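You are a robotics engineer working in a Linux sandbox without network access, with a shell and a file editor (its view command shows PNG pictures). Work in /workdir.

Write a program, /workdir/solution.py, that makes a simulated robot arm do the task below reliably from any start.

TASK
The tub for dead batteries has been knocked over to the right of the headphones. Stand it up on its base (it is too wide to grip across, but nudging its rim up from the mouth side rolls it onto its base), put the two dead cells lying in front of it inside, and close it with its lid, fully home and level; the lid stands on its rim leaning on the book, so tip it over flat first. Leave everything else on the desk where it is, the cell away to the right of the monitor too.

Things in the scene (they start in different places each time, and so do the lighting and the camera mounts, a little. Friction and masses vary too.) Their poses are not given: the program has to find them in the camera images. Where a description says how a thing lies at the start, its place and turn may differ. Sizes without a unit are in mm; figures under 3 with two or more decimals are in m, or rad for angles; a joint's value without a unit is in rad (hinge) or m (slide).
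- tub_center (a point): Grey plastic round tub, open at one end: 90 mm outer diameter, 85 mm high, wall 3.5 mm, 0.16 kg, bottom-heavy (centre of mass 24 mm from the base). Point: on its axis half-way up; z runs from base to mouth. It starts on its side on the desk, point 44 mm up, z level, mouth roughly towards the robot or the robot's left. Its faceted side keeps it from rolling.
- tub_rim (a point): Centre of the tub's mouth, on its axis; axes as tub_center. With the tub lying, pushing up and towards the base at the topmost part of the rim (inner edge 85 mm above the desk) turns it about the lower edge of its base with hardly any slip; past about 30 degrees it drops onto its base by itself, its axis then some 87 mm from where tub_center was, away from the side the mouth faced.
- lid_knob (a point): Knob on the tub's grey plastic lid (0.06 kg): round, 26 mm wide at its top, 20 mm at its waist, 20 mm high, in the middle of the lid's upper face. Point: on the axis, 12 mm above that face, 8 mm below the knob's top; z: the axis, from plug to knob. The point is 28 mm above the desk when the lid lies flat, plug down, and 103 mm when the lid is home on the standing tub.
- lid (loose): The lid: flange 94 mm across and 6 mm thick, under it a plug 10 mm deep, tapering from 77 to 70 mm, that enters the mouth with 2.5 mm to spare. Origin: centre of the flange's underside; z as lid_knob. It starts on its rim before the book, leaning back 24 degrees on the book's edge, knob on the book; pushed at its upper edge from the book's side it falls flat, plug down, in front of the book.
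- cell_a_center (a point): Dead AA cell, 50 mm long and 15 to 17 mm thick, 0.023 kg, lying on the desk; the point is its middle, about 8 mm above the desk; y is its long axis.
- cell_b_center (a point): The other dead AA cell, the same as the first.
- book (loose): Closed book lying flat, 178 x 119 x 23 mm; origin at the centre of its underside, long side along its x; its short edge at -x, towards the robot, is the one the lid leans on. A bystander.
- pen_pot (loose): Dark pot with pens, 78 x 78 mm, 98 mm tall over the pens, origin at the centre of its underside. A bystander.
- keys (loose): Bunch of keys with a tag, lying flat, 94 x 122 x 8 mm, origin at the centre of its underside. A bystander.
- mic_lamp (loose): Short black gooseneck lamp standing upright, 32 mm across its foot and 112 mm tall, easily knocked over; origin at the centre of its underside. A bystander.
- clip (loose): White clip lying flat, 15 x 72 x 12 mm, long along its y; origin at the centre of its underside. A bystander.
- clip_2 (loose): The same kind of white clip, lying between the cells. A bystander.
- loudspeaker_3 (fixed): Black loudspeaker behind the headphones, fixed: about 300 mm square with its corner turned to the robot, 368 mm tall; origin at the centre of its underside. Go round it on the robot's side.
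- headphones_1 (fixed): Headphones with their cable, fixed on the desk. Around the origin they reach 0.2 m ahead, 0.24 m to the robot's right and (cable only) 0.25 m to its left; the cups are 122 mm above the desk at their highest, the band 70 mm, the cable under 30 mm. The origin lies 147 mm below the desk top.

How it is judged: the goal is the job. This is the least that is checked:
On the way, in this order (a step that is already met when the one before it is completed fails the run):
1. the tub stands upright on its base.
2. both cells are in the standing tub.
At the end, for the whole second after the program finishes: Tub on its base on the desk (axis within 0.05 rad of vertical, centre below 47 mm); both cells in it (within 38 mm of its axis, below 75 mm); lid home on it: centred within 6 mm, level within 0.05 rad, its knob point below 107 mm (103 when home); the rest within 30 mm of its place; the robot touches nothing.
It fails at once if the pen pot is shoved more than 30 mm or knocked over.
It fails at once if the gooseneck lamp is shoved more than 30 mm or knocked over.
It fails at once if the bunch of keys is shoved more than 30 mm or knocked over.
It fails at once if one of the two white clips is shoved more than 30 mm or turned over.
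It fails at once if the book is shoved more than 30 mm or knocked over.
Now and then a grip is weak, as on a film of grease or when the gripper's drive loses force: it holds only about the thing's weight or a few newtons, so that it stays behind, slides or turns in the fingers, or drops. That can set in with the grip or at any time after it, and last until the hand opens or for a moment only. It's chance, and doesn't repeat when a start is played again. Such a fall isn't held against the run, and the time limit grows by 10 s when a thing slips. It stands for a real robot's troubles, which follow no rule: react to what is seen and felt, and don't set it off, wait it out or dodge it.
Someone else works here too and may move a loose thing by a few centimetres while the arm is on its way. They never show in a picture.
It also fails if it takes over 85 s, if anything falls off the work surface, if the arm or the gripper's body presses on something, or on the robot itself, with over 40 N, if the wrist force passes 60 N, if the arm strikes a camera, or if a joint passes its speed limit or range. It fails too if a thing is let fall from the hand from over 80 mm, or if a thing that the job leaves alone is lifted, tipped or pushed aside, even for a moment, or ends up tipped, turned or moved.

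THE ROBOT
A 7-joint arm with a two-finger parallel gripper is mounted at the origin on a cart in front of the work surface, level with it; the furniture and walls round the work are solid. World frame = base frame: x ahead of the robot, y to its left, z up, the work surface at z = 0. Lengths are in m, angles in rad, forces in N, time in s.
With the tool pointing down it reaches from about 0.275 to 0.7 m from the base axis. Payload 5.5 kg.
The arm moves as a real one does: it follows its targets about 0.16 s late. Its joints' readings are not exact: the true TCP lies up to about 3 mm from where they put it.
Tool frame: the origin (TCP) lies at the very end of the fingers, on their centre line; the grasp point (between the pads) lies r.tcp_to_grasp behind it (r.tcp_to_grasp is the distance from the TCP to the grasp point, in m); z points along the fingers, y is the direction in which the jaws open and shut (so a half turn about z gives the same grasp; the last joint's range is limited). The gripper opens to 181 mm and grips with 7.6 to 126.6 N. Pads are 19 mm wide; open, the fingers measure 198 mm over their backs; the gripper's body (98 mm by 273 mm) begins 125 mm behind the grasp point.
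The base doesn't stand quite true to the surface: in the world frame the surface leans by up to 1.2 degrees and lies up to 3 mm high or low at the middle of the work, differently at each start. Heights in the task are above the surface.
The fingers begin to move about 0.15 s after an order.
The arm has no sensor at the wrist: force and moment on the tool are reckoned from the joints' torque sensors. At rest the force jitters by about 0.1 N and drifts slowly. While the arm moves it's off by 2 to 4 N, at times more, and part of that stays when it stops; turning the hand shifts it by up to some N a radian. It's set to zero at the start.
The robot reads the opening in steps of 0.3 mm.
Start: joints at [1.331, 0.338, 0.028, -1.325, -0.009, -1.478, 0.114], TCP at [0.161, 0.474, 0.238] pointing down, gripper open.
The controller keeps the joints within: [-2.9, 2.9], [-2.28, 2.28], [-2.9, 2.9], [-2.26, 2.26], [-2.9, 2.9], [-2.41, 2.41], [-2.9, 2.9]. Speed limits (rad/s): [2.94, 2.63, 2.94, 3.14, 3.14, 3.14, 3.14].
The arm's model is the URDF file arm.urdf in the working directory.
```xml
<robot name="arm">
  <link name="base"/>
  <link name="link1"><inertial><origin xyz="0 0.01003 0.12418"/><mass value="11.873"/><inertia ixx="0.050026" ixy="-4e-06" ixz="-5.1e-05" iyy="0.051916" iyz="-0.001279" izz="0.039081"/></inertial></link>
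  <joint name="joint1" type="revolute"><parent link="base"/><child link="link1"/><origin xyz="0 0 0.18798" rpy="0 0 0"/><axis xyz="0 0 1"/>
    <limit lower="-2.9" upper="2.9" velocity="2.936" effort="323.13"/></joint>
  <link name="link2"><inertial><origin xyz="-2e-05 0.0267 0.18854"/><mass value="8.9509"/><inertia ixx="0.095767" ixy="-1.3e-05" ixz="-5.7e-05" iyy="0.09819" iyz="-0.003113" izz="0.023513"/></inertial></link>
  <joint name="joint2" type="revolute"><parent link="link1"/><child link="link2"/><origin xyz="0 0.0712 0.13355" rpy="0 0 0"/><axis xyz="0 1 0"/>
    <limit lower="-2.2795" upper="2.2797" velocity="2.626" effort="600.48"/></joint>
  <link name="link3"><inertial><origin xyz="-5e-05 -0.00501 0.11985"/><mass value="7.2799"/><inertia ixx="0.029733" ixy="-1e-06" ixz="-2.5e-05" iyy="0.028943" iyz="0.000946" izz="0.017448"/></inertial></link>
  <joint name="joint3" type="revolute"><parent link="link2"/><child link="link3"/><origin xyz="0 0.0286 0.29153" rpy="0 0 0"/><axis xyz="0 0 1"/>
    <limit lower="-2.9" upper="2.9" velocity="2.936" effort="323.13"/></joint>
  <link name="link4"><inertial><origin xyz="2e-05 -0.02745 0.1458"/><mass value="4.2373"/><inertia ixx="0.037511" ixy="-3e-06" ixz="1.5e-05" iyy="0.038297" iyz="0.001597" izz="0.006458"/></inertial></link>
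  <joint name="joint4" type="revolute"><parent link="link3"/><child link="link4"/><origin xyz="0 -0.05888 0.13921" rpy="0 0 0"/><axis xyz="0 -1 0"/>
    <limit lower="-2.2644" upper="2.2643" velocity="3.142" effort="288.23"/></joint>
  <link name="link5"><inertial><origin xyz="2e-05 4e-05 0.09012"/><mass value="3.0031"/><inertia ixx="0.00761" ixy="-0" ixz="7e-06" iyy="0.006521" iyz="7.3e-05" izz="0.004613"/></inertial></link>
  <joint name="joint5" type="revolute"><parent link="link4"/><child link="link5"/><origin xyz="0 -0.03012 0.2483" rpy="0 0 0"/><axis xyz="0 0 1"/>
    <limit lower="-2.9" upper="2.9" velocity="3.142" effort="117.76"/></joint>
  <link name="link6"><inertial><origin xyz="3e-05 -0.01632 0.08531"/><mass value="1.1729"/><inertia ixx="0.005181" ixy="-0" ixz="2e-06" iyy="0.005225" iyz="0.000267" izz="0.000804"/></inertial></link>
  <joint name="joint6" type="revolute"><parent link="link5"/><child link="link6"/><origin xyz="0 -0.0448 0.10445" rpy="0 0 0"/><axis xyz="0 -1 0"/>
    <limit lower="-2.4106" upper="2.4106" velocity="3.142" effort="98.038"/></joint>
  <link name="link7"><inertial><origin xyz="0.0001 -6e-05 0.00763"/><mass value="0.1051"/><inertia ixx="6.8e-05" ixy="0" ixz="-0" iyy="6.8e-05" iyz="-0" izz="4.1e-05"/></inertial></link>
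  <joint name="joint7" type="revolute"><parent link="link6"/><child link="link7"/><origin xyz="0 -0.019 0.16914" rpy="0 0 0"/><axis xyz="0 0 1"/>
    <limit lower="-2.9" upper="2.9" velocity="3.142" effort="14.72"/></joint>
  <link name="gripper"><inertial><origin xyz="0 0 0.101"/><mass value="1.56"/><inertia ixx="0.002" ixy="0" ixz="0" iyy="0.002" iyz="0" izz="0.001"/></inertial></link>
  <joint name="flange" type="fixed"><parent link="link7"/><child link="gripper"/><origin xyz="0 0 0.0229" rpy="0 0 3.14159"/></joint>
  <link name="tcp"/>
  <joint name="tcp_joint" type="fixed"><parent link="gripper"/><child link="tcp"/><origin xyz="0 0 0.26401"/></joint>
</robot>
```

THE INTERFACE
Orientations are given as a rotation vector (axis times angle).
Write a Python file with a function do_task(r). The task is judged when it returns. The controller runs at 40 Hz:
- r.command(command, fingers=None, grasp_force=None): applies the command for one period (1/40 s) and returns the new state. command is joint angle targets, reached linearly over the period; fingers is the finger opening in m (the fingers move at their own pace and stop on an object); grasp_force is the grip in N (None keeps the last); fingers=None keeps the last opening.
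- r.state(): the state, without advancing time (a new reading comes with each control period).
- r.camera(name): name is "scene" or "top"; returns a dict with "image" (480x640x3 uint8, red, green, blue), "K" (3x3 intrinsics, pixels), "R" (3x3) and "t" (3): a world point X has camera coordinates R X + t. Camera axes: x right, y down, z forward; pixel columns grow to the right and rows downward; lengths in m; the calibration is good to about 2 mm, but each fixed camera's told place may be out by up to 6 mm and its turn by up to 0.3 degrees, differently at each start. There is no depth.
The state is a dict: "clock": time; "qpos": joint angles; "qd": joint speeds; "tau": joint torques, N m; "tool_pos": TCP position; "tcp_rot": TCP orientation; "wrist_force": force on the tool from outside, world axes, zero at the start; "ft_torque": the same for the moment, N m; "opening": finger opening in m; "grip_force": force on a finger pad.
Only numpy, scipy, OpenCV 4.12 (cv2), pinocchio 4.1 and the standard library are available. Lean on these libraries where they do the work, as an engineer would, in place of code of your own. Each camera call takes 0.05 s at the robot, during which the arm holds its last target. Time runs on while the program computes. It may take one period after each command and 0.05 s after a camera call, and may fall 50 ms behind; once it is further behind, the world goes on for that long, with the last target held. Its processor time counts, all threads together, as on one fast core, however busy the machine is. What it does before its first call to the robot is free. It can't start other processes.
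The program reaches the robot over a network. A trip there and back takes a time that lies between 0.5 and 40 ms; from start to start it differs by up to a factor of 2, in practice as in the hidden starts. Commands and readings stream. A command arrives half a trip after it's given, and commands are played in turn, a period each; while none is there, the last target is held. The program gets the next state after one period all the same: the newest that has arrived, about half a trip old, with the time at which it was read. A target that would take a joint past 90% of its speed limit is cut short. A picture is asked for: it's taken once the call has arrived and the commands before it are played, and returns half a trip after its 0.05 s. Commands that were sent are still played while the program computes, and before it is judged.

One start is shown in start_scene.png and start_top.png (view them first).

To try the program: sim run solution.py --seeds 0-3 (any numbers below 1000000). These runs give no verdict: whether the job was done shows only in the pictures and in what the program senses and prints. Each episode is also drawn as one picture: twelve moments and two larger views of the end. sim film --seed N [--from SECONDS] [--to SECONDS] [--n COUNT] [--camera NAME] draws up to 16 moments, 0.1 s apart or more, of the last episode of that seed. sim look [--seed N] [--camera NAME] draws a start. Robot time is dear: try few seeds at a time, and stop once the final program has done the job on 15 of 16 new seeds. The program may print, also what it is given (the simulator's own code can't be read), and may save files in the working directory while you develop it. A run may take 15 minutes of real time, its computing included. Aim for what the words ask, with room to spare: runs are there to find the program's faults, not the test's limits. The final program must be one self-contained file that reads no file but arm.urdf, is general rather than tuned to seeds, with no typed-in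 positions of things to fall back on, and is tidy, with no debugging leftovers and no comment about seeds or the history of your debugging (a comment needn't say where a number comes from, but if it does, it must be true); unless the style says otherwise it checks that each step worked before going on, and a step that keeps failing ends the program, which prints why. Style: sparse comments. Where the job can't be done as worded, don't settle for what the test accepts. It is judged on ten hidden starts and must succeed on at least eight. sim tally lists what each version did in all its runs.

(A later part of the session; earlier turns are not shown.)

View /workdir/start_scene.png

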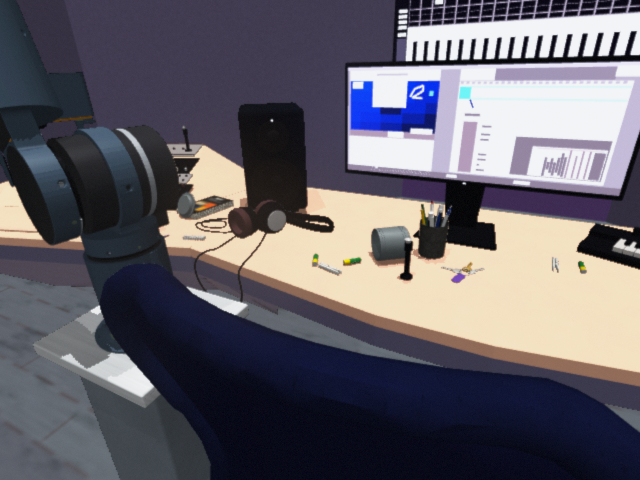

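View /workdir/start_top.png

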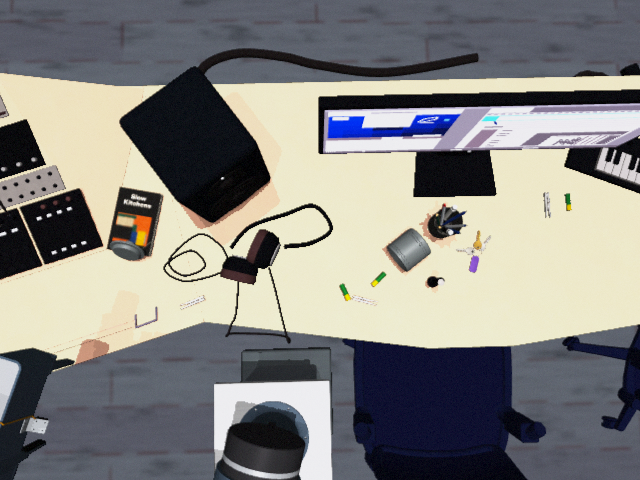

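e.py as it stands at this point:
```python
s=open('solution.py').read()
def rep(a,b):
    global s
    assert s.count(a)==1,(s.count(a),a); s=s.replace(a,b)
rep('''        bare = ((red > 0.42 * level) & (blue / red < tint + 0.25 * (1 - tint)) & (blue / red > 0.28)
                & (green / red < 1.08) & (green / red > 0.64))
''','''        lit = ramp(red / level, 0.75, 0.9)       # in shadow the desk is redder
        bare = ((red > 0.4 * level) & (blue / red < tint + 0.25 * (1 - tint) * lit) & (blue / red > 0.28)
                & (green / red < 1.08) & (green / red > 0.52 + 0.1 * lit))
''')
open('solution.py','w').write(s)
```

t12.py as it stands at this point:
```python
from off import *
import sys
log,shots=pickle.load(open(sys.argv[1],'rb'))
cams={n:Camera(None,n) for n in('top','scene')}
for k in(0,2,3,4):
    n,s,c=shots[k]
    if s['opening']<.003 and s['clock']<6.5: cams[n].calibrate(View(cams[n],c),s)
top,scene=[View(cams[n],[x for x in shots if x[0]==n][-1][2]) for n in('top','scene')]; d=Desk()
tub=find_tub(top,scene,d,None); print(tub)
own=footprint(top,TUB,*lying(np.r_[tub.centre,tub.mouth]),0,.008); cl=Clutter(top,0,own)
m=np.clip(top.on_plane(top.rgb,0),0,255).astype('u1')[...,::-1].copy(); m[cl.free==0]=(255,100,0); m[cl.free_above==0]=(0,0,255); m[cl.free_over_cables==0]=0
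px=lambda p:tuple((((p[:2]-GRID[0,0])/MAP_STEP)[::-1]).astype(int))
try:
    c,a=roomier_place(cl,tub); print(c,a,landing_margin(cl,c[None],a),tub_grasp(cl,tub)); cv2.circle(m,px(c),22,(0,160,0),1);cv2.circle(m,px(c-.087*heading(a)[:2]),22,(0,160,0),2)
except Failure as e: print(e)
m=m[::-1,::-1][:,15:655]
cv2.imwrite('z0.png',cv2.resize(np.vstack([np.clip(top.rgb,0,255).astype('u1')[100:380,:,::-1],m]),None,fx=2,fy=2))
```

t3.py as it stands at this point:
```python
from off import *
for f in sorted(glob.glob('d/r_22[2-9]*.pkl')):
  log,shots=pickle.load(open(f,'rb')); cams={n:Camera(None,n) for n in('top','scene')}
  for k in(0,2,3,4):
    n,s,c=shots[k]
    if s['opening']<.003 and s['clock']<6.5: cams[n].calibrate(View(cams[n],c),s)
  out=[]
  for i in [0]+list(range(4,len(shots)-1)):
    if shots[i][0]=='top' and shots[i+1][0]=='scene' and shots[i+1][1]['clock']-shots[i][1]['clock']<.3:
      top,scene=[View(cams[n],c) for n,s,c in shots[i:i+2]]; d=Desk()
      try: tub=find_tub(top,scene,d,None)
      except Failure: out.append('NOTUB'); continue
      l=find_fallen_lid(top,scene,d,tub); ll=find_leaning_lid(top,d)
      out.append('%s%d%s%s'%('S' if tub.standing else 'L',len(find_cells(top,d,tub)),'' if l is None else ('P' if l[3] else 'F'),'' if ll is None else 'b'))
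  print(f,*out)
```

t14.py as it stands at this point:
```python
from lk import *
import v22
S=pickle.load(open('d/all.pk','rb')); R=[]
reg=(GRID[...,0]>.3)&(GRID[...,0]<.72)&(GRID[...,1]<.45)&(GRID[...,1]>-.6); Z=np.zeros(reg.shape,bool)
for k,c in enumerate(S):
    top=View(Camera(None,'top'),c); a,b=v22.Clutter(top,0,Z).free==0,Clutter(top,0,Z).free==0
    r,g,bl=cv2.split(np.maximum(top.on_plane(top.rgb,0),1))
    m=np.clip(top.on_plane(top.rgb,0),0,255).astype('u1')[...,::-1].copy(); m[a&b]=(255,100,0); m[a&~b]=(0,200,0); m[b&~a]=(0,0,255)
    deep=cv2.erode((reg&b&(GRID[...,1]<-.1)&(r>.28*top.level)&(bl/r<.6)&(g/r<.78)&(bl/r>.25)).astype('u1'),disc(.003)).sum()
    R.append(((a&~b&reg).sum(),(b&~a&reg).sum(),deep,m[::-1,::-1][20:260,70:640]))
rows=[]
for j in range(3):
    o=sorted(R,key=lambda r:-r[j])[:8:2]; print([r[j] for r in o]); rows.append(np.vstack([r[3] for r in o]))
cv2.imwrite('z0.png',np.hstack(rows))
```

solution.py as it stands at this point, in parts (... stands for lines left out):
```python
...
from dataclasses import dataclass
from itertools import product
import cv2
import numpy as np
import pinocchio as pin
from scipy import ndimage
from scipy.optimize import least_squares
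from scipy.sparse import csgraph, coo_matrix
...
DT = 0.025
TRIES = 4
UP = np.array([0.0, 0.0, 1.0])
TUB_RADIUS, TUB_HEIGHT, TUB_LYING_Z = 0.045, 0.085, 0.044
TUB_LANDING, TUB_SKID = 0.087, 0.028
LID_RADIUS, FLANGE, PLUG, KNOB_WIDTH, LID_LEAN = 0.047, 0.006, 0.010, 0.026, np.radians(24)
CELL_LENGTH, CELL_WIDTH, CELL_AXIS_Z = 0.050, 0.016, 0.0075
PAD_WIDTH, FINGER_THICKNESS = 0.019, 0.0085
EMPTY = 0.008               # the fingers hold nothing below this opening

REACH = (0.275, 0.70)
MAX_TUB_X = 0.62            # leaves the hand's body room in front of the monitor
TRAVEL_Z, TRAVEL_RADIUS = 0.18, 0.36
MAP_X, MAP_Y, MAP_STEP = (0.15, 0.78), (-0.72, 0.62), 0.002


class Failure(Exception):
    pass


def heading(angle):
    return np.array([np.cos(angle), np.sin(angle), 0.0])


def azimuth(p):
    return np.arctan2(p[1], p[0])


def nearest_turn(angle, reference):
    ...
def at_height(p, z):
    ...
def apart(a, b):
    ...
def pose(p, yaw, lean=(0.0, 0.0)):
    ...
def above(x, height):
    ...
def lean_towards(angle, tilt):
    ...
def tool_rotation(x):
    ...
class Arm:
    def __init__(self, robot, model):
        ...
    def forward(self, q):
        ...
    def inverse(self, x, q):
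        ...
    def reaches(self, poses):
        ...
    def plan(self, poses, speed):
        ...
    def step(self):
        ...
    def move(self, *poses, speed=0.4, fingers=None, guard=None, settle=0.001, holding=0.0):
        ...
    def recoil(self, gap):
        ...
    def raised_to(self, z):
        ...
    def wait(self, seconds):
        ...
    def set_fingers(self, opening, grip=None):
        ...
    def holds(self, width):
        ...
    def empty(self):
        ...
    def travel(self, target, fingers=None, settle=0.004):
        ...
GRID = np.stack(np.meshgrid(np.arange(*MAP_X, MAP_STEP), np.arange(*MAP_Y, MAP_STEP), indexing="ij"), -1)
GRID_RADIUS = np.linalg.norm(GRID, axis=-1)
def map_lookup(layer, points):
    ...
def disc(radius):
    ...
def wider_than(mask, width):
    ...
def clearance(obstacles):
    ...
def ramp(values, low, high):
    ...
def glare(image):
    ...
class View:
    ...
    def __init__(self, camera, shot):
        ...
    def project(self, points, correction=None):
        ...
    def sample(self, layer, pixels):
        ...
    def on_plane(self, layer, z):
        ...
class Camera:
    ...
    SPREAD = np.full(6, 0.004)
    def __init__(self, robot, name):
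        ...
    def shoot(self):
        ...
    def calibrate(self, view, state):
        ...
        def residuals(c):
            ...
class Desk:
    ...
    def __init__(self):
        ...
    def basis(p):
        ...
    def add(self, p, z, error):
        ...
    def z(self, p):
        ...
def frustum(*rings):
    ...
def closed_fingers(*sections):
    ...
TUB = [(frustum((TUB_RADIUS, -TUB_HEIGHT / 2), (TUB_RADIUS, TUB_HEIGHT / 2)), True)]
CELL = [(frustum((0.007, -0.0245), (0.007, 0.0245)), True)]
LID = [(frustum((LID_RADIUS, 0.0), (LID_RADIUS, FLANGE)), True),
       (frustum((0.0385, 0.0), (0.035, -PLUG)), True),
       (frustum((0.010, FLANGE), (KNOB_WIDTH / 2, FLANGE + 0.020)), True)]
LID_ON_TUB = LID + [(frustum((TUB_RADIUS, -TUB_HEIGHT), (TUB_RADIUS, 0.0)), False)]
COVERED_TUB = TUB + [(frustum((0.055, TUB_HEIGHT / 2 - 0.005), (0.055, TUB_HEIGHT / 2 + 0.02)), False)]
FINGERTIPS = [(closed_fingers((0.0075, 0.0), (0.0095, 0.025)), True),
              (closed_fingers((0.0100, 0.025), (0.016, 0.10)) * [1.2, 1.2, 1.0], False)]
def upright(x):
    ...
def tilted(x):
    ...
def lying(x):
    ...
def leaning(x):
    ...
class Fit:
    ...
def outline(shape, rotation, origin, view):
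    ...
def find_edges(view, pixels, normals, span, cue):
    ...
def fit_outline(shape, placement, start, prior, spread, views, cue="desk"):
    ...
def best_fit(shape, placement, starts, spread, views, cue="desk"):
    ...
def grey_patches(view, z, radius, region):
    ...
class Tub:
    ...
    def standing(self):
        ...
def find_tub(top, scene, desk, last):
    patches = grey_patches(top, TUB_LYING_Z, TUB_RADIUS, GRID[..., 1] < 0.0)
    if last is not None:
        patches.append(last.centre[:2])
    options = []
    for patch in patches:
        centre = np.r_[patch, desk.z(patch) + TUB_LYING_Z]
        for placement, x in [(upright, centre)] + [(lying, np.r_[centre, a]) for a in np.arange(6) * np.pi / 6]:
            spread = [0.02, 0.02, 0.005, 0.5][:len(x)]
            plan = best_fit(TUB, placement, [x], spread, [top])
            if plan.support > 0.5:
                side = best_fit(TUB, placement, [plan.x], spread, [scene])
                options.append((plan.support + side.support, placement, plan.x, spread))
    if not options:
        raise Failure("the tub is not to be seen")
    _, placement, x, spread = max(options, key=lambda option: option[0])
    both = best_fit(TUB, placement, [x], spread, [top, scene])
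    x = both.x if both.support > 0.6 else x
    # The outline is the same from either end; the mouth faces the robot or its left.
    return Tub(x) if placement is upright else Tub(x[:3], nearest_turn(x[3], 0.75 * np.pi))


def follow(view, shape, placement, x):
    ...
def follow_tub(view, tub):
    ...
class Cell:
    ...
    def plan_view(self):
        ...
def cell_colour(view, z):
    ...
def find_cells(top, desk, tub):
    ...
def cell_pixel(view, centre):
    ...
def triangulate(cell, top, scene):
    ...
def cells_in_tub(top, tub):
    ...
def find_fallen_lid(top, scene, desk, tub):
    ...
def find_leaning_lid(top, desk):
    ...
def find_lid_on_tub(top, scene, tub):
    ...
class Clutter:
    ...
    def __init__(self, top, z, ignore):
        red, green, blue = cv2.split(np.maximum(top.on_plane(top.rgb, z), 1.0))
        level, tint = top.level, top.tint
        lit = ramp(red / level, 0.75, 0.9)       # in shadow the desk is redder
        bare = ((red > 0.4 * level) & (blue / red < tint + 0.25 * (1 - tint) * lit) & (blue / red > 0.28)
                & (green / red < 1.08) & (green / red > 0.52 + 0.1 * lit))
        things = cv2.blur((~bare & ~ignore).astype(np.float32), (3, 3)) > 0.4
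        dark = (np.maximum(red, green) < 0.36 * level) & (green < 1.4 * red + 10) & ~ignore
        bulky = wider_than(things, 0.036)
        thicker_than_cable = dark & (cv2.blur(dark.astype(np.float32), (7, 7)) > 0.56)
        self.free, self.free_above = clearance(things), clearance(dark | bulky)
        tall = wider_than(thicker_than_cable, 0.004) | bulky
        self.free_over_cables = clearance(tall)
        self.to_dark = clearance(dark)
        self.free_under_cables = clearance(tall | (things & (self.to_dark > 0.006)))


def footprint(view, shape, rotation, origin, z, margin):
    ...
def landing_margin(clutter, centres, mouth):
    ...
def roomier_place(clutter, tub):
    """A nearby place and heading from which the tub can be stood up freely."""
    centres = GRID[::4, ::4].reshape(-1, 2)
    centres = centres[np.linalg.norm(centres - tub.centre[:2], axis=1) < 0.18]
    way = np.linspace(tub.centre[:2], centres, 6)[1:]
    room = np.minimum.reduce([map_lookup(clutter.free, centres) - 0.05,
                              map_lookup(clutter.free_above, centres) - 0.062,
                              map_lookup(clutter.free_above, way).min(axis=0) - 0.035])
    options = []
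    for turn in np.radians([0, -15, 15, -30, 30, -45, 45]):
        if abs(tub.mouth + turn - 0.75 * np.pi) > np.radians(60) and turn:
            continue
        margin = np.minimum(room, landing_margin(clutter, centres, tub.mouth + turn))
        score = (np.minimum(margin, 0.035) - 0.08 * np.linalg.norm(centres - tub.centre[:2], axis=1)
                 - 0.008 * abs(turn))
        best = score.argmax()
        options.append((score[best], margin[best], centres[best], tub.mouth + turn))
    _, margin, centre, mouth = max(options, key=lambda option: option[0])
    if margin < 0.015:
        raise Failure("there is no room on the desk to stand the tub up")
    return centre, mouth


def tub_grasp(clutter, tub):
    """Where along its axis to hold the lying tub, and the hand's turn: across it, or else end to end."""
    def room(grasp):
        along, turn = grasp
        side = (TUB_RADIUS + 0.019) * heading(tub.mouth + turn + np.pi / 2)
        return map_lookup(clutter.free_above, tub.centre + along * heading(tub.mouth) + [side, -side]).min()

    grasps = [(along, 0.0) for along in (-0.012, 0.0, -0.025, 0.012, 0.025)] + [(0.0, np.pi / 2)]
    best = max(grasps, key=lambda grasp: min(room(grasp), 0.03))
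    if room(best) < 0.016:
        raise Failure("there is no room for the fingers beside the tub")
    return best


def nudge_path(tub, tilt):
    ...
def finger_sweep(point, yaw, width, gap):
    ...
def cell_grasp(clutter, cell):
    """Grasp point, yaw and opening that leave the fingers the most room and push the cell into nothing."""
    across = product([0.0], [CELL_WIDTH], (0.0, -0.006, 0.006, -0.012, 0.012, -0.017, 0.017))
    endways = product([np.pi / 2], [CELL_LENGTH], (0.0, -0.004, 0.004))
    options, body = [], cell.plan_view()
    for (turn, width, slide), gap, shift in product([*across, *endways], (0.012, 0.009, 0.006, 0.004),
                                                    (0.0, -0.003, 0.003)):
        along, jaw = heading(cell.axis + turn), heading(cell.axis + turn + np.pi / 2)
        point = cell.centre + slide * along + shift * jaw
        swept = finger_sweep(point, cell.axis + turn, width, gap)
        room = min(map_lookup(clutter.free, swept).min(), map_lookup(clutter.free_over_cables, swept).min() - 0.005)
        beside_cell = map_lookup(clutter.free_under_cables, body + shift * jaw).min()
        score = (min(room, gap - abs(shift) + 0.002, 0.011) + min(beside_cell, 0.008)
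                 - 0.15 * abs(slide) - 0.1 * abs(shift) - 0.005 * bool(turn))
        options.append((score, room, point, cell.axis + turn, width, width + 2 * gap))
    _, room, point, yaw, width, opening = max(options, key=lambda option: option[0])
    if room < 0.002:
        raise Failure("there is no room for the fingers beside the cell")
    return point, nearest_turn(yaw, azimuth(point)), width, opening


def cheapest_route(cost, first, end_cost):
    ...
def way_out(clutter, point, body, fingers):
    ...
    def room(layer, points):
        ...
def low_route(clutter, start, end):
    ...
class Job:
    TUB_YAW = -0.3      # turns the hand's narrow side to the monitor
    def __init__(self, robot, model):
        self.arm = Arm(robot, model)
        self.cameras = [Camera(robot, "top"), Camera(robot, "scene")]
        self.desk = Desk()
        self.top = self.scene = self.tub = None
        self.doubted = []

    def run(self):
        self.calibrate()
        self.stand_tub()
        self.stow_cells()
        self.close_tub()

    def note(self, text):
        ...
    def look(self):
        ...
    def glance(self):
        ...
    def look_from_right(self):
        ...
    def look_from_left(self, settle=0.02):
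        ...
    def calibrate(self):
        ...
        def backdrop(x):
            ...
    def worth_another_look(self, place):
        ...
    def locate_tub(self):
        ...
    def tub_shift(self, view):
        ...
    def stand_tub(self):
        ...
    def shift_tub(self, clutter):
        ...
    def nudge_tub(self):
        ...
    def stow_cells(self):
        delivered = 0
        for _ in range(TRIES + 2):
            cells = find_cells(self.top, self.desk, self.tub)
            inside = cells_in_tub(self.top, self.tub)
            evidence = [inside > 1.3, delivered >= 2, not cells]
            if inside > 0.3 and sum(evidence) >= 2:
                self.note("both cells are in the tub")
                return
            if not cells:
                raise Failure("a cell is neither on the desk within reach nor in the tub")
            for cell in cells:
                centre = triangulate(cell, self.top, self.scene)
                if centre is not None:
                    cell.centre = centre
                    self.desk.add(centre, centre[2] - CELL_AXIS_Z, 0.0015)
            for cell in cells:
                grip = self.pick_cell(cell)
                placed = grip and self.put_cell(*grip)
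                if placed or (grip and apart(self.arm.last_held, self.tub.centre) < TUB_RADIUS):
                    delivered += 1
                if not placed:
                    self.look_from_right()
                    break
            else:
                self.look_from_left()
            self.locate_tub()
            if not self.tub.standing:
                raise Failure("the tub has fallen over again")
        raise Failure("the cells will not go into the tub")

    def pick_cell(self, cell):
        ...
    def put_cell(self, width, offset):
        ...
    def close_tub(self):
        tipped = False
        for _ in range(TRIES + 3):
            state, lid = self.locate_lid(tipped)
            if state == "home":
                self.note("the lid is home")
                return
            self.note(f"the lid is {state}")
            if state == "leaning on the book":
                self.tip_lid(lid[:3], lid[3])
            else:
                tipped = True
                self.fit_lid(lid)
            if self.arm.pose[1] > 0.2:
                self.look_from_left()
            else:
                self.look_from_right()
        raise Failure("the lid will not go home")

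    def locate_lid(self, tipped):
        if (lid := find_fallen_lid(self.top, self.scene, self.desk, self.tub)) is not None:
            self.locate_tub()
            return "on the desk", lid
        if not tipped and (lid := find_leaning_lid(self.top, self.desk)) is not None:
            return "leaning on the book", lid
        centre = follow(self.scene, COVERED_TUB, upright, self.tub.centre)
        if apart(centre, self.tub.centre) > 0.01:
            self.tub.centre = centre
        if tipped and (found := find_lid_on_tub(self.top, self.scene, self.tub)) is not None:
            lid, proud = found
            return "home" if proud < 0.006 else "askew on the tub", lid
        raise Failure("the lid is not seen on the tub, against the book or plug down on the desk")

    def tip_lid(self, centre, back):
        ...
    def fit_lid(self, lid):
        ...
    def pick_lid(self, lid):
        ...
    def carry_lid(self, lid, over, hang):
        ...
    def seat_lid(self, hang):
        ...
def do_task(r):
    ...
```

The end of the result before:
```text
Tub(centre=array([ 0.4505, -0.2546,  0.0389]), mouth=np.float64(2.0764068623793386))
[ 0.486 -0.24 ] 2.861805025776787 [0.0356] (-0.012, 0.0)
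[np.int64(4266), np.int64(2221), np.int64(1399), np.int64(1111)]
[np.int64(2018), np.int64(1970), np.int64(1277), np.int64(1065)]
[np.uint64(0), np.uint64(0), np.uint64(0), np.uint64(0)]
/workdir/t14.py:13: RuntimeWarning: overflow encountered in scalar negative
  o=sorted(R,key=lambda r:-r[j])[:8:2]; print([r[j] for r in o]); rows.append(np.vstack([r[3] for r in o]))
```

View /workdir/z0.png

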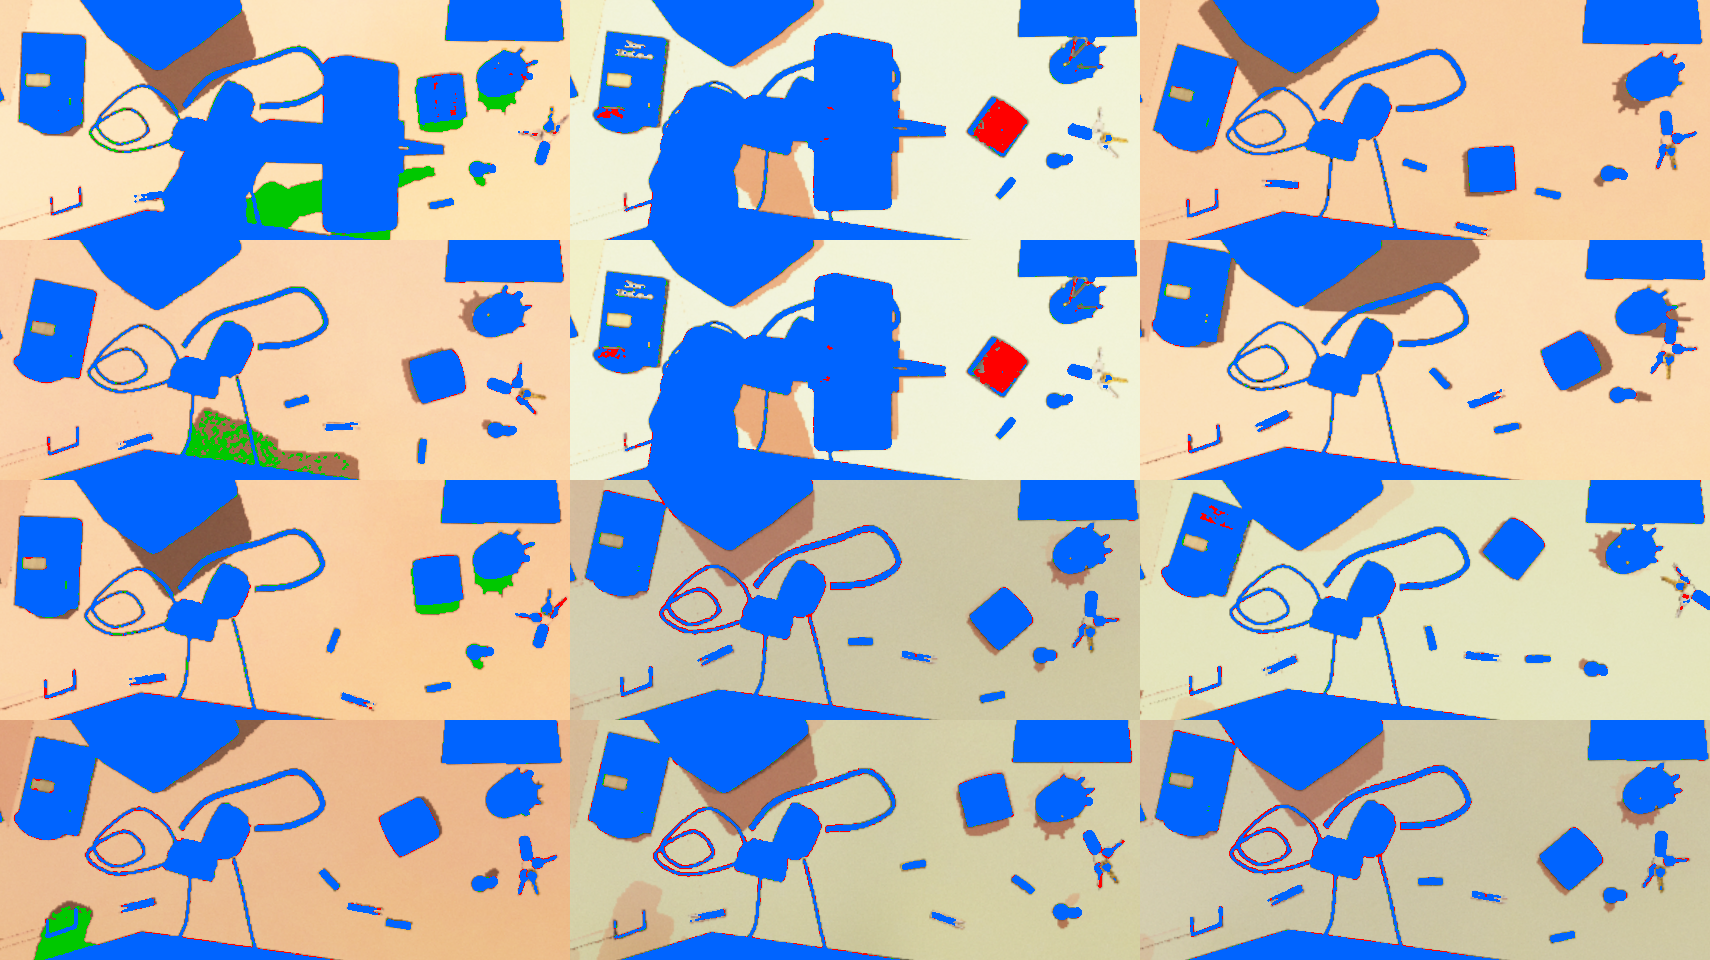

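```bash
cd /workdir && cat > e.py <<'E'
s=open('solution.py').read()
def rep(a,b,n=1):
    global s
    assert s.count(a)==n,(s.count(a),a); s=s.replace(a,b)
rep("tint + 0.25 * (1 - tint) * lit) & (blue / red > 0.28)\n                & (green","tint + (0.07 + 0.18 * lit) * (1 - tint))\n                & (blue / red > 0.28) & (green")
rep('''class Failure(Exception):
    pass
''','''class Failure(Exception):
    pass


class NotSeen(Failure):
    """The pictures show no way to go on. The arm or its shadow may be to blame."""
''')
for t in ("the tub is not to be seen","there is no room on the desk","there is no room for the fingers beside the tub","there is no room for the fingers beside the cell","a cell is neither","the lid is not seen"):
    rep('Failure("'+t,'NotSeen("'+t)
rep('''        self.stand_tub()
        self.stow_cells()
        self.close_tub()
''','''        for step in (self.stand_tub, self.stow_cells, self.close_tub):
            try:
                step()
            except NotSeen as doubt:
                self.note(f"{doubt}: looking from the other side")
                self.look_from_right() if self.arm.pose[1] > 0.2 else self.look_from_left()
                step()
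''')
rep('''                self.look_from_right() if self.arm.pose[1] > 0.2 else self.look_from_left()
''','''                if self.arm.pose[1] > 0.2:
                    self.look_from_right()
                else:
                    self.look_from_left()
''')
rep("        self.doubted = []\n","        self.doubted = []\n        self.cells_delivered, self.lid_tipped = 0, False\n")
rep("        delivered = 0\n","")
rep("delivered >= 2","self.cells_delivered >= 2")
rep("                    delivered += 1","                    self.cells_delivered += 1")
rep("        tipped = False\n","")
rep("self.locate_lid(tipped)","self.locate_lid()")
rep("                tipped = True","                self.lid_tipped = True")
rep("def locate_lid(self, tipped)","def locate_lid(self)")
rep("if not tipped and","if not self.lid_tipped and")
rep("if tipped and","if self.lid_tipped and")
open('solution.py','w').write(s)
E
python3 e.py; awk 'length>120' solution.py; python3 -m pyflakes solution.py 2>/dev/null; sed -i 's/disc(.003)).sum()/disc(.003)).astype(int).sum()/' t14.py; python3 t14.py; python3 t12.py d/r_24896453.pkl >/dev/null; python3 t14.py >/dev/null; python3 t6.py | grep -v "cell \[\|grasp"; python3 t3.py 2>&1 | tail -30
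```

View /workdir/z0.png

```text
[np.int64(4280), np.int64(2224), np.int64(1408), np.int64(1128)]
[np.int64(1571), np.int64(1538), np.int64(663), np.int64(521)]
[np.int64(122), np.int64(2), np.int64(1), np.int64(0)]
19 0.73 [ 0.5168  0.3948  0.0454 -0.3345] 1 None 0.98 Tub(centre=array([ 0.5413, -0.4013,  0.0378]), mouth=np.float64(2.0686133876981696)) 2
73 0.35 None 1 None 0.97 Tub(centre=array([ 0.4264, -0.2138,  0.0382]), mouth=np.float64(3.184184564866884)) 2
48
d/r_22210557.pkl L2b S2b S0b S0F S0
d/r_22212078.pkl L2b L2b L2b S2b S0b S0F
d/r_22398098.pkl L2b L2b S2b S0b S0F S0
d/r_22398357.pkl L2b L2b S2b S0b S0F S0
d/r_22402132.pkl L2b L2b S2b S0b S0F S0
d/r_22404336.pkl L2b L2b S2b S0b S0F S0
d/r_22530381.pkl L2b L2b S2b S2b S0b S0F S0P
d/r_22534158.pkl L2b L2b S2b S2b S0b S0F S0F S0P S0P
d/r_22635844.pkl L2b L2b S2b S2b S0b S0F NOTUB S0
d/r_22837242.pkl L2b L2b L2b S2b S0b S0F S0P
d/r_22845100.pkl L2b L2b L2b S2b S0b S0F S0P S0
```

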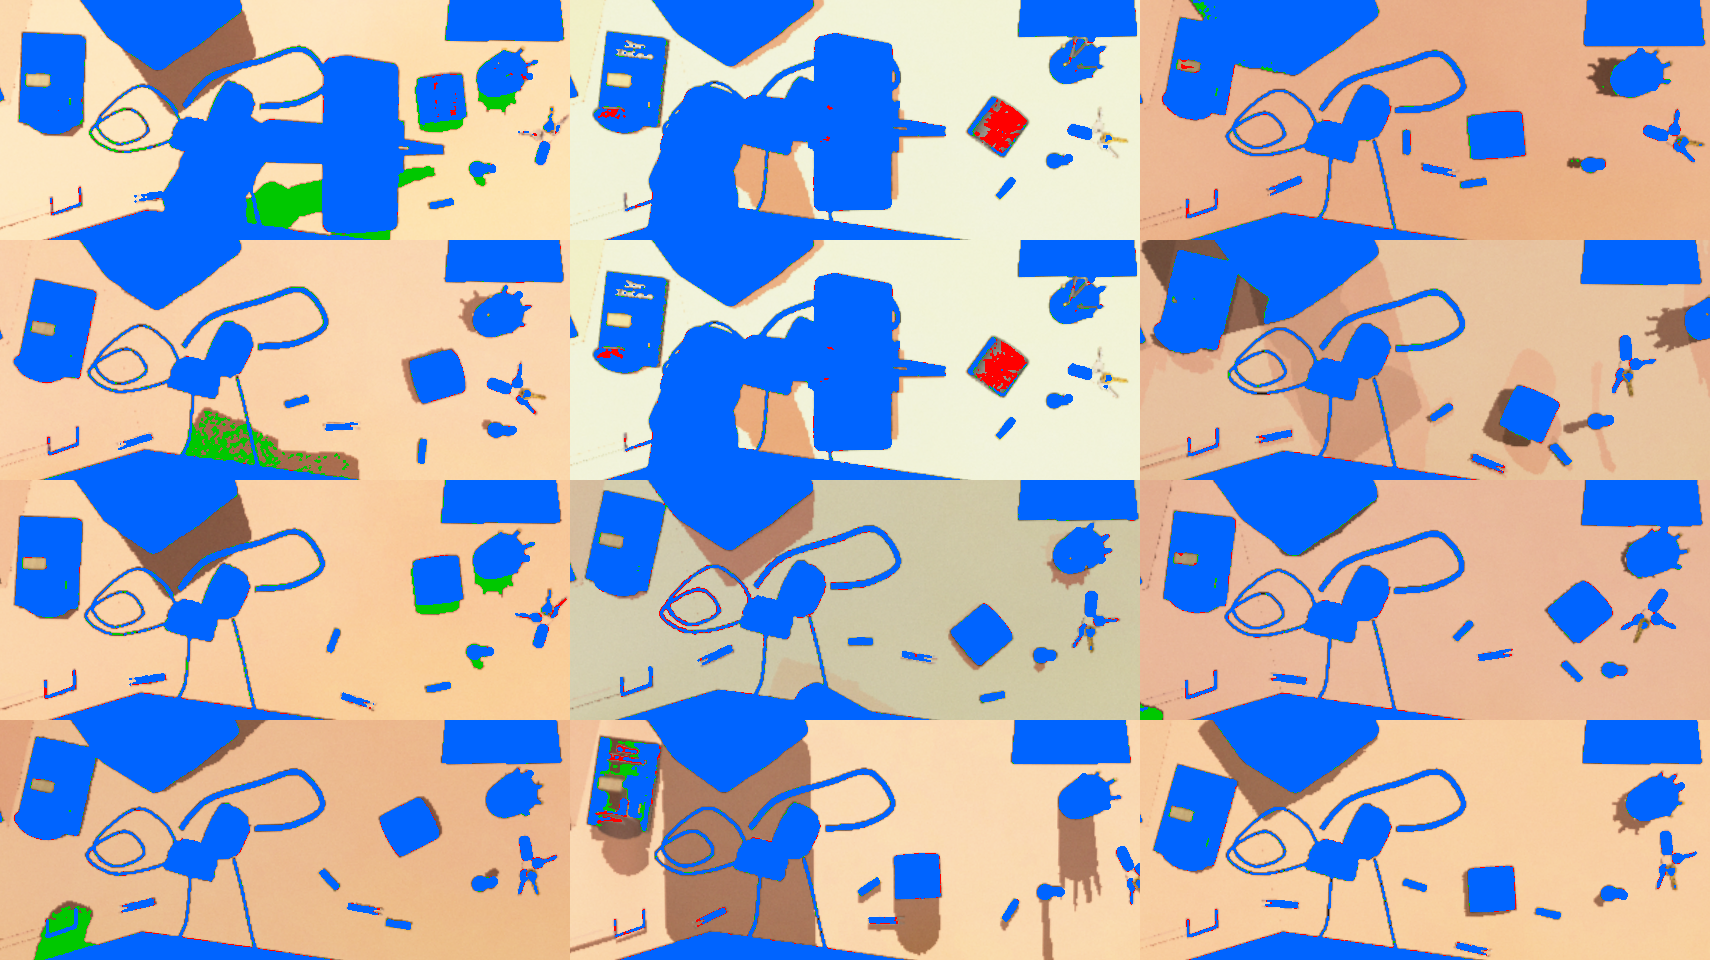

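```bash
cd /workdir && cp solution.py v24.py; sim run solution.py --seeds 419,430-433 | grep -v drawn | cut -c1-220; sim tally | tail -1
```

```text
seed 419: ran (60.89 s, 0.49 s of it while the program computed)
  peaks (forces smoothed over 0.04 s; joint_speed as a share of its limit): {'wrist_N': 13.74, 'joint_speed': 0.6}; upsets: ['tub was moved 33 mm at 3.7 s']
  printed:
      4.8 s  no room for the tub to land: shifting it first
      7.6 s  something has been moved: looking again
      8.8 s  no room for the tub to land: shifting it first
     21.6 s  the tub stands
     39.0 s  both cells are in the tub
     39.0 s  the lid is leaning on the book
     43.8 s  the lid is on the desk
     59.4 s  the lid is home
seed 430: ran (62.97 s, 0.42 s of it while the program computed)
  peaks (forces smoothed over 0.04 s; joint_speed as a share of its limit): {'wrist_N': 12.87, 'joint_speed': 0.6}; upsets: ['tub was moved 17 mm at 5.3 s']
  printed:
      4.6 s  no room for the tub to land: shifting it first
      6.8 s  something has been moved: looking again
      8.2 s  no room for the tub to land: shifting it first
     21.1 s  the tub stands
     40.9 s  both cells are in the tub
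     40.9 s  the lid is leaning on the book
     45.7 s  the lid is on the desk
     61.5 s  the lid is home
seed 431: ran (53.01 s, 0.2 s of it while the program computed)
  peaks (forces smoothed over 0.04 s; joint_speed as a share of its limit): {'wrist_N': 15.19, 'joint_speed': 0.6}
  printed:
     11.4 s  the tub stands
     30.2 s  both cells are in the tub
     30.2 s  the lid is leaning on the book
     35.3 s  the lid is on the desk
     51.6 s  the lid is home
seed 432: ran (58.09 s, 0.3 s of it while the program computed)
  peaks (forces smoothed over 0.04 s; joint_speed as a share of its limit): {'wrist_N': 27.43, 'joint_speed': 0.6}
  printed:
      4.5 s  no room for the tub to land: shifting it first
     18.2 s  the tub stands
     35.8 s  both cells are in the tub
     35.8 s  the lid is leaning on the book
     40.9 s  the lid is on the desk
     56.7 s  the lid is home
seed 433: ran (68.6 s, 0.23 s of it while the program computed)
  peaks (forces smoothed over 0.04 s; joint_speed as a share of its limit): {'wrist_N': 13.5, 'joint_speed': 0.6}
  printed:
      4.8 s  no room for the tub to land: shifting it first
     18.4 s  the tub stands
     36.1 s  both cells are in the tub
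     36.1 s  the lid is leaning on the book
     40.9 s  the lid is on the desk
     49.7 s  the lid slipped from the fingers
     51.8 s  the lid is on the desk
     67.2 s  the lid is home
5 run
version 24, solution.py as it stands: 5 runs, on seeds 419,430-433; peak wrist force 27 N, highest fall 14 mm, largest shift of a thing to be left alone 0 mm
```

```bash
cd /workdir && sim run solution.py --seeds 434-437 | grep -v drawn | cut -c1-220; sim tally | tail -1
```

```text
seed 434: ran (50.58 s, 0.26 s of it while the program computed)
  peaks (forces smoothed over 0.04 s; joint_speed as a share of its limit): {'wrist_N': 14.47, 'joint_speed': 0.6}
  printed:
     10.9 s  the tub stands
     28.4 s  both cells are in the tub
     28.4 s  the lid is leaning on the book
     33.4 s  the lid is on the desk
     49.1 s  the lid is home
seed 435: ran (58.11 s, 0.3 s of it while the program computed)
  peaks (forces smoothed over 0.04 s; joint_speed as a share of its limit): {'wrist_N': 14.33, 'joint_speed': 0.61}
  printed:
      4.9 s  no room for the tub to land: shifting it first
     18.8 s  the tub stands
     36.0 s  both cells are in the tub
     36.0 s  the lid is leaning on the book
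     41.0 s  the lid is on the desk
     56.6 s  the lid is home
seed 436: ran (58.75 s, 0.29 s of it while the program computed)
  peaks (forces smoothed over 0.04 s; joint_speed as a share of its limit): {'wrist_N': 13.86, 'joint_speed': 0.6}
  printed:
      4.8 s  no room for the tub to land: shifting it first
     18.3 s  the tub stands
     36.7 s  both cells are in the tub
     36.7 s  the lid is leaning on the book
     41.4 s  the lid is on the desk
     57.3 s  the lid is home
seed 437: ran (62.92 s, 0.22 s of it while the program computed)
  peaks (forces smoothed over 0.04 s; joint_speed as a share of its limit): {'wrist_N': 12.76, 'joint_speed': 0.6}; upsets: ['tub was moved 27 mm at 4.1 s']
  printed:
      4.9 s  no room for the tub to land: shifting it first
      7.7 s  something has been moved: looking again
      9.1 s  no room for the tub to land: shifting it first
     22.2 s  the tub stands
     40.7 s  both cells are in the tub
     40.7 s  the lid is leaning on the book
     45.8 s  the lid is on the desk
     61.5 s  the lid is home
4 run
version 24, solution.py as it stands: 9 runs, on seeds 419,430-437; peak wrist force 27 N, highest fall 15 mm, largest shift of a thing to be left alone 0 mm
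```

```bash
cd /workdir && sim run solution.py --seeds 438-441 | grep -v drawn | cut -c1-220; sim tally | tail -1
```

```text
seed 438: ran (59.4 s, 0.22 s of it while the program computed)
  peaks (forces smoothed over 0.04 s; joint_speed as a share of its limit): {'wrist_N': 13.67, 'joint_speed': 0.6}
  printed:
      5.0 s  no room for the tub to land: shifting it first
     18.9 s  the tub stands
     36.9 s  both cells are in the tub
     36.9 s  the lid is leaning on the book
     42.2 s  the lid is on the desk
     58.0 s  the lid is home
seed 439: ran (53.66 s, 0.17 s of it while the program computed)
  peaks (forces smoothed over 0.04 s; joint_speed as a share of its limit): {'wrist_N': 13.92, 'joint_speed': 0.61}; upsets: ['tub was moved 21 mm at 3.5 s']
  printed:
      7.2 s  something has been moved: looking again
     13.6 s  the tub stands
     31.9 s  both cells are in the tub
     31.9 s  the lid is leaning on the book
     36.8 s  the lid is on the desk
     52.3 s  the lid is home
seed 440: ran (62.87 s, 0.21 s of it while the program computed)
  peaks (forces smoothed over 0.04 s; joint_speed as a share of its limit): {'wrist_N': 11.2, 'joint_speed': 0.6}; upsets: ['tub was moved 21 mm at 4.3 s']
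  printed:
      5.1 s  no room for the tub to land: shifting it first
      7.7 s  something has been moved: looking again
      9.1 s  no room for the tub to land: shifting it first
     22.2 s  the tub stands
     40.6 s  both cells are in the tub
     40.6 s  the lid is leaning on the book
     45.8 s  the lid is on the desk
     61.4 s  the lid is home
seed 441: ran (55.17 s, 0.27 s of it while the program computed)
  peaks (forces smoothed over 0.04 s; joint_speed as a share of its limit): {'wrist_N': 13.26, 'joint_speed': 0.6}; upsets: ['tub was moved 18 mm at 3.9 s']
  printed:
      7.9 s  something has been moved: looking again
     14.3 s  the tub stands
     33.4 s  both cells are in the tub
     33.4 s  the lid is leaning on the book
     38.1 s  the lid is on the desk
     53.8 s  the lid is home
4 run
version 24, solution.py as it stands: 13 runs, on seeds 419,430-441; peak wrist force 27 N, highest fall 15 mm, largest shift of a thing to be left alone 0 mm
```

```bash
cd /workdir && sim run solution.py --seeds 442-445 | grep -v drawn | cut -c1-220; sim tally | tail -9
```

```text
seed 442: ran (53.37 s, 0.2 s of it while the program computed)
  peaks (forces smoothed over 0.04 s; joint_speed as a share of its limit): {'wrist_N': 13.67, 'joint_speed': 0.61}; upsets: ['tub was moved 16 mm at 4.0 s']
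  printed:
      4.8 s  no room for the tub to land: shifting it first
      6.9 s  something has been moved: looking again
     13.6 s  the tub stands
     31.3 s  both cells are in the tub
     31.3 s  the lid is leaning on the book
     36.2 s  the lid is on the desk
     52.0 s  the lid is home
seed 443: ran (53.43 s, 0.36 s of it while the program computed)
  peaks (forces smoothed over 0.04 s; joint_speed as a share of its limit): {'wrist_N': 13.53, 'joint_speed': 0.6}
  printed:
     12.0 s  the tub stands
     31.1 s  both cells are in the tub
     31.1 s  the lid is leaning on the book
     36.0 s  the lid is on the desk
     52.0 s  the lid is home
seed 444: ran (62.33 s, 0.36 s of it while the program computed)
  peaks (forces smoothed over 0.04 s; joint_speed as a share of its limit): {'wrist_N': 13.2, 'joint_speed': 0.6}; upsets: ['tub was moved 20 mm at 4.3 s']
  printed:
      5.0 s  no room for the tub to land: shifting it first
      7.7 s  something has been moved: looking again
      9.1 s  no room for the tub to land: shifting it first
     21.9 s  the tub stands
     40.4 s  both cells are in the tub
     40.4 s  the lid is leaning on the book
     45.2 s  the lid is on the desk
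     60.9 s  the lid is home
seed 445: ran (58.89 s, 0.31 s of it while the program computed)
  peaks (forces smoothed over 0.04 s; joint_speed as a share of its limit): {'wrist_N': 13.79, 'joint_speed': 0.6}
  printed:
      4.6 s  no room for the tub to land: shifting it first
     18.4 s  the tub stands
     36.7 s  both cells are in the tub
     36.7 s  the lid is leaning on the book
     41.7 s  the lid is on the desk
     57.4 s  the lid is home
4 run
version 16, solution.py: 8 runs, on seeds 300-307; peak wrist force 17 N, highest fall 13 mm, largest shift of a thing to be left alone 3 mm
version 17, solution.py: 3 runs, on seeds 300,302,305; peak wrist force 32 N, highest fall 14 mm, largest shift of a thing to be left alone 0 mm
version 18, dev.py: 2 runs, on seeds 300,302; peak wrist force 19 N, highest fall 9 mm, largest shift of a thing to be left alone 0 mm
version 19, dev.py: 2 runs, on seeds 302,305; peak wrist force 19 N, highest fall 14 mm, largest shift of a thing to be left alone 0 mm
version 20, dev.py: 2 runs, on seeds 302,402; peak wrist force 14 N, highest fall 10 mm, largest shift of a thing to be left alone 0 mm
version 21, solution.py: 4 runs, on seeds 400-403; peak wrist force 15 N, highest fall 14 mm, largest shift of a thing to be left alone 2 mm
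version 22, solution.py: 12 runs, on seeds 410-421; peak wrist force 15 N, highest fall 14 mm, largest shift of a thing to be left alone 1 mm
version 23, dev.py: 1 runs, on seeds 419; peak wrist force 5 N, highest fall 0 mm, largest shift of a thing to be left alone 0 mm
version 24, solution.py as it stands: 17 runs, on seeds 419,430-445; peak wrist force 27 N, highest fall 15 mm, largest shift of a thing to be left alone 0 mm
```

```bash
cd /workdir && python3 - <<'E'
import cv2,glob,os,numpy as np
T=[]
for s in range(430,446):
    im=cv2.imread(max(glob.glob(f'pics/film_*_{s}.png'),key=os.path.getmtime))
    a=im[675+155:675+290,250:470]; b=im[675+165:675+300,600+260:600+480]
    t=cv2.resize(np.hstack([a,b]),None,fx=1.1,fy=1.1,interpolation=cv2.INTER_CUBIC); t=cv2.resize(np.hstack([a,b]),(660,202),interpolation=cv2.INTER_CUBIC); cv2.putText(t,str(s),(4,18),0,.6,(0,0,255),2); T.append(t)
T+=[T[0]*0]*2
cv2.imwrite('z0.png',np.vstack([np.hstack(T[i:i+3]) for i in range(0,18,3)]))
E
cmp solution.py v24.py; grep -n "open(\|print(\|seed\|import " solution.py; grep -n "#" solution.py | wc -l; python3 - <<'E'
import ast,re
s=open('/workdir/solution.py').read(); t=ast.parse(s)
names=[n.name for n in ast.walk(t) if isinstance(n,(ast.FunctionDef,ast.ClassDef))]+re.findall(r'\b[A-Z_]{3,}\b',s)
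print('unused:',{n for n in names if len(re.findall(r'\b'+n+r'\b',s))<2}, len(s.splitlines()))
E
```

View /workdir/z0.png

```text
2:from dataclasses import dataclass
3:from itertools import product
5:import cv2
6:import numpy as np
7:import pinocchio as pin
8:from scipy import ndimage
9:from scipy.optimize import least_squares
10:from scipy.sparse import csgraph, coo_matrix
642:def footprint(view, shape, rotation, origin, z, margin):
824:        print(f"{self.arm.state['clock']:5.1f} s  {text}")
894:            own = footprint(self.top, TUB, *lying(np.r_[tub.centre, tub.mouth]), z, 0.008)
978:        own = footprint(self.top, CELL, *lying(np.r_[cell.centre, cell.axis]), z + 0.006, 0.005)
1136:        own = (footprint(self.top, LID, *tilted(lid), z, 0.008)
1137:               | footprint(self.top, TUB, *upright(tub.centre), z, 0.008))
1172:        print(f"Stopped: {failure}.")
23
unused: {'MORPH_ELLIPSE', 'do_task', 'MORPH_CLOSE', 'MORPH_OPEN', 'LOCAL_WORLD_ALIGNED', 'WARP_INVERSE_MAP', 'BORDER_REPLICATE'} 1172
```

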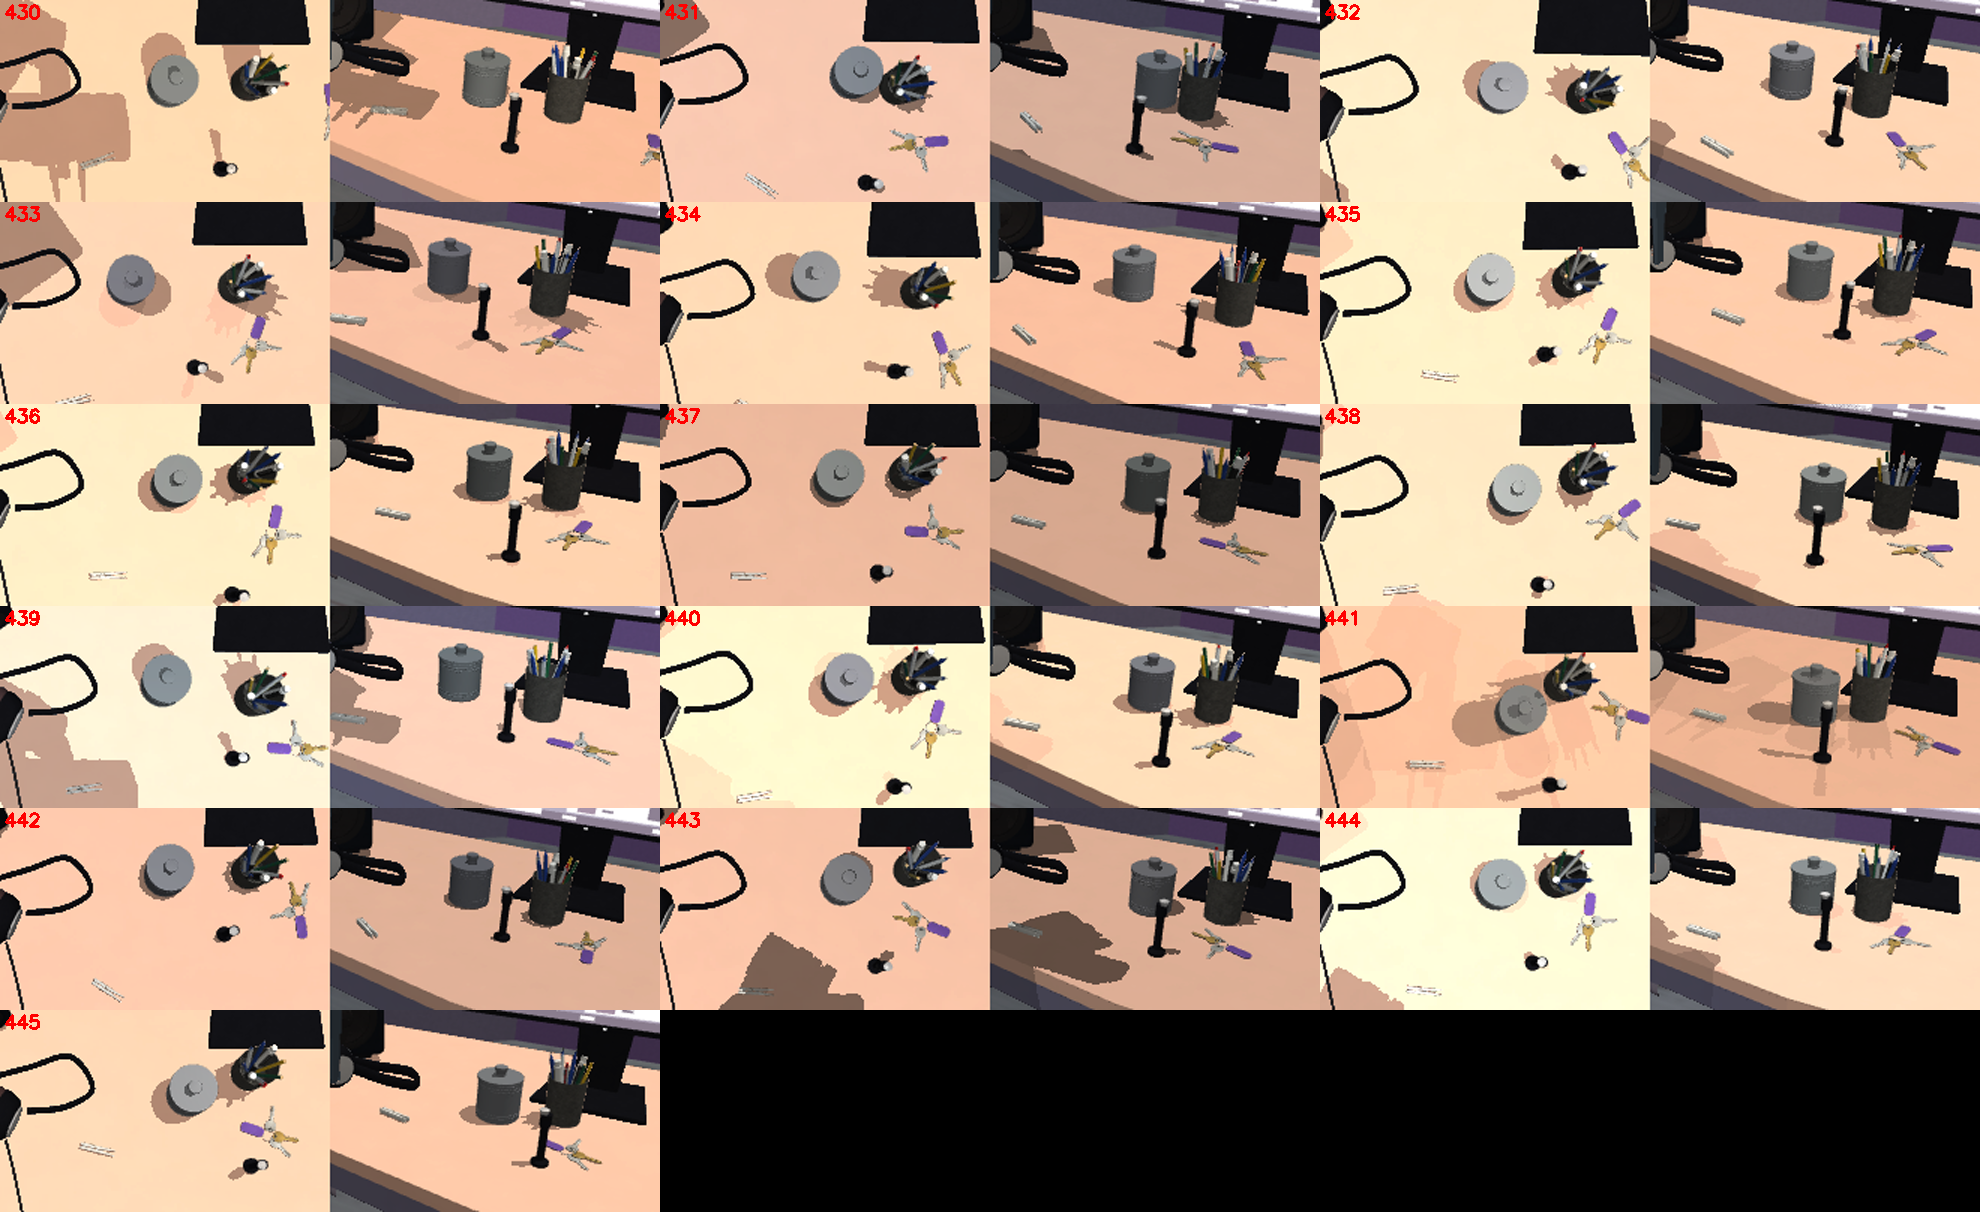

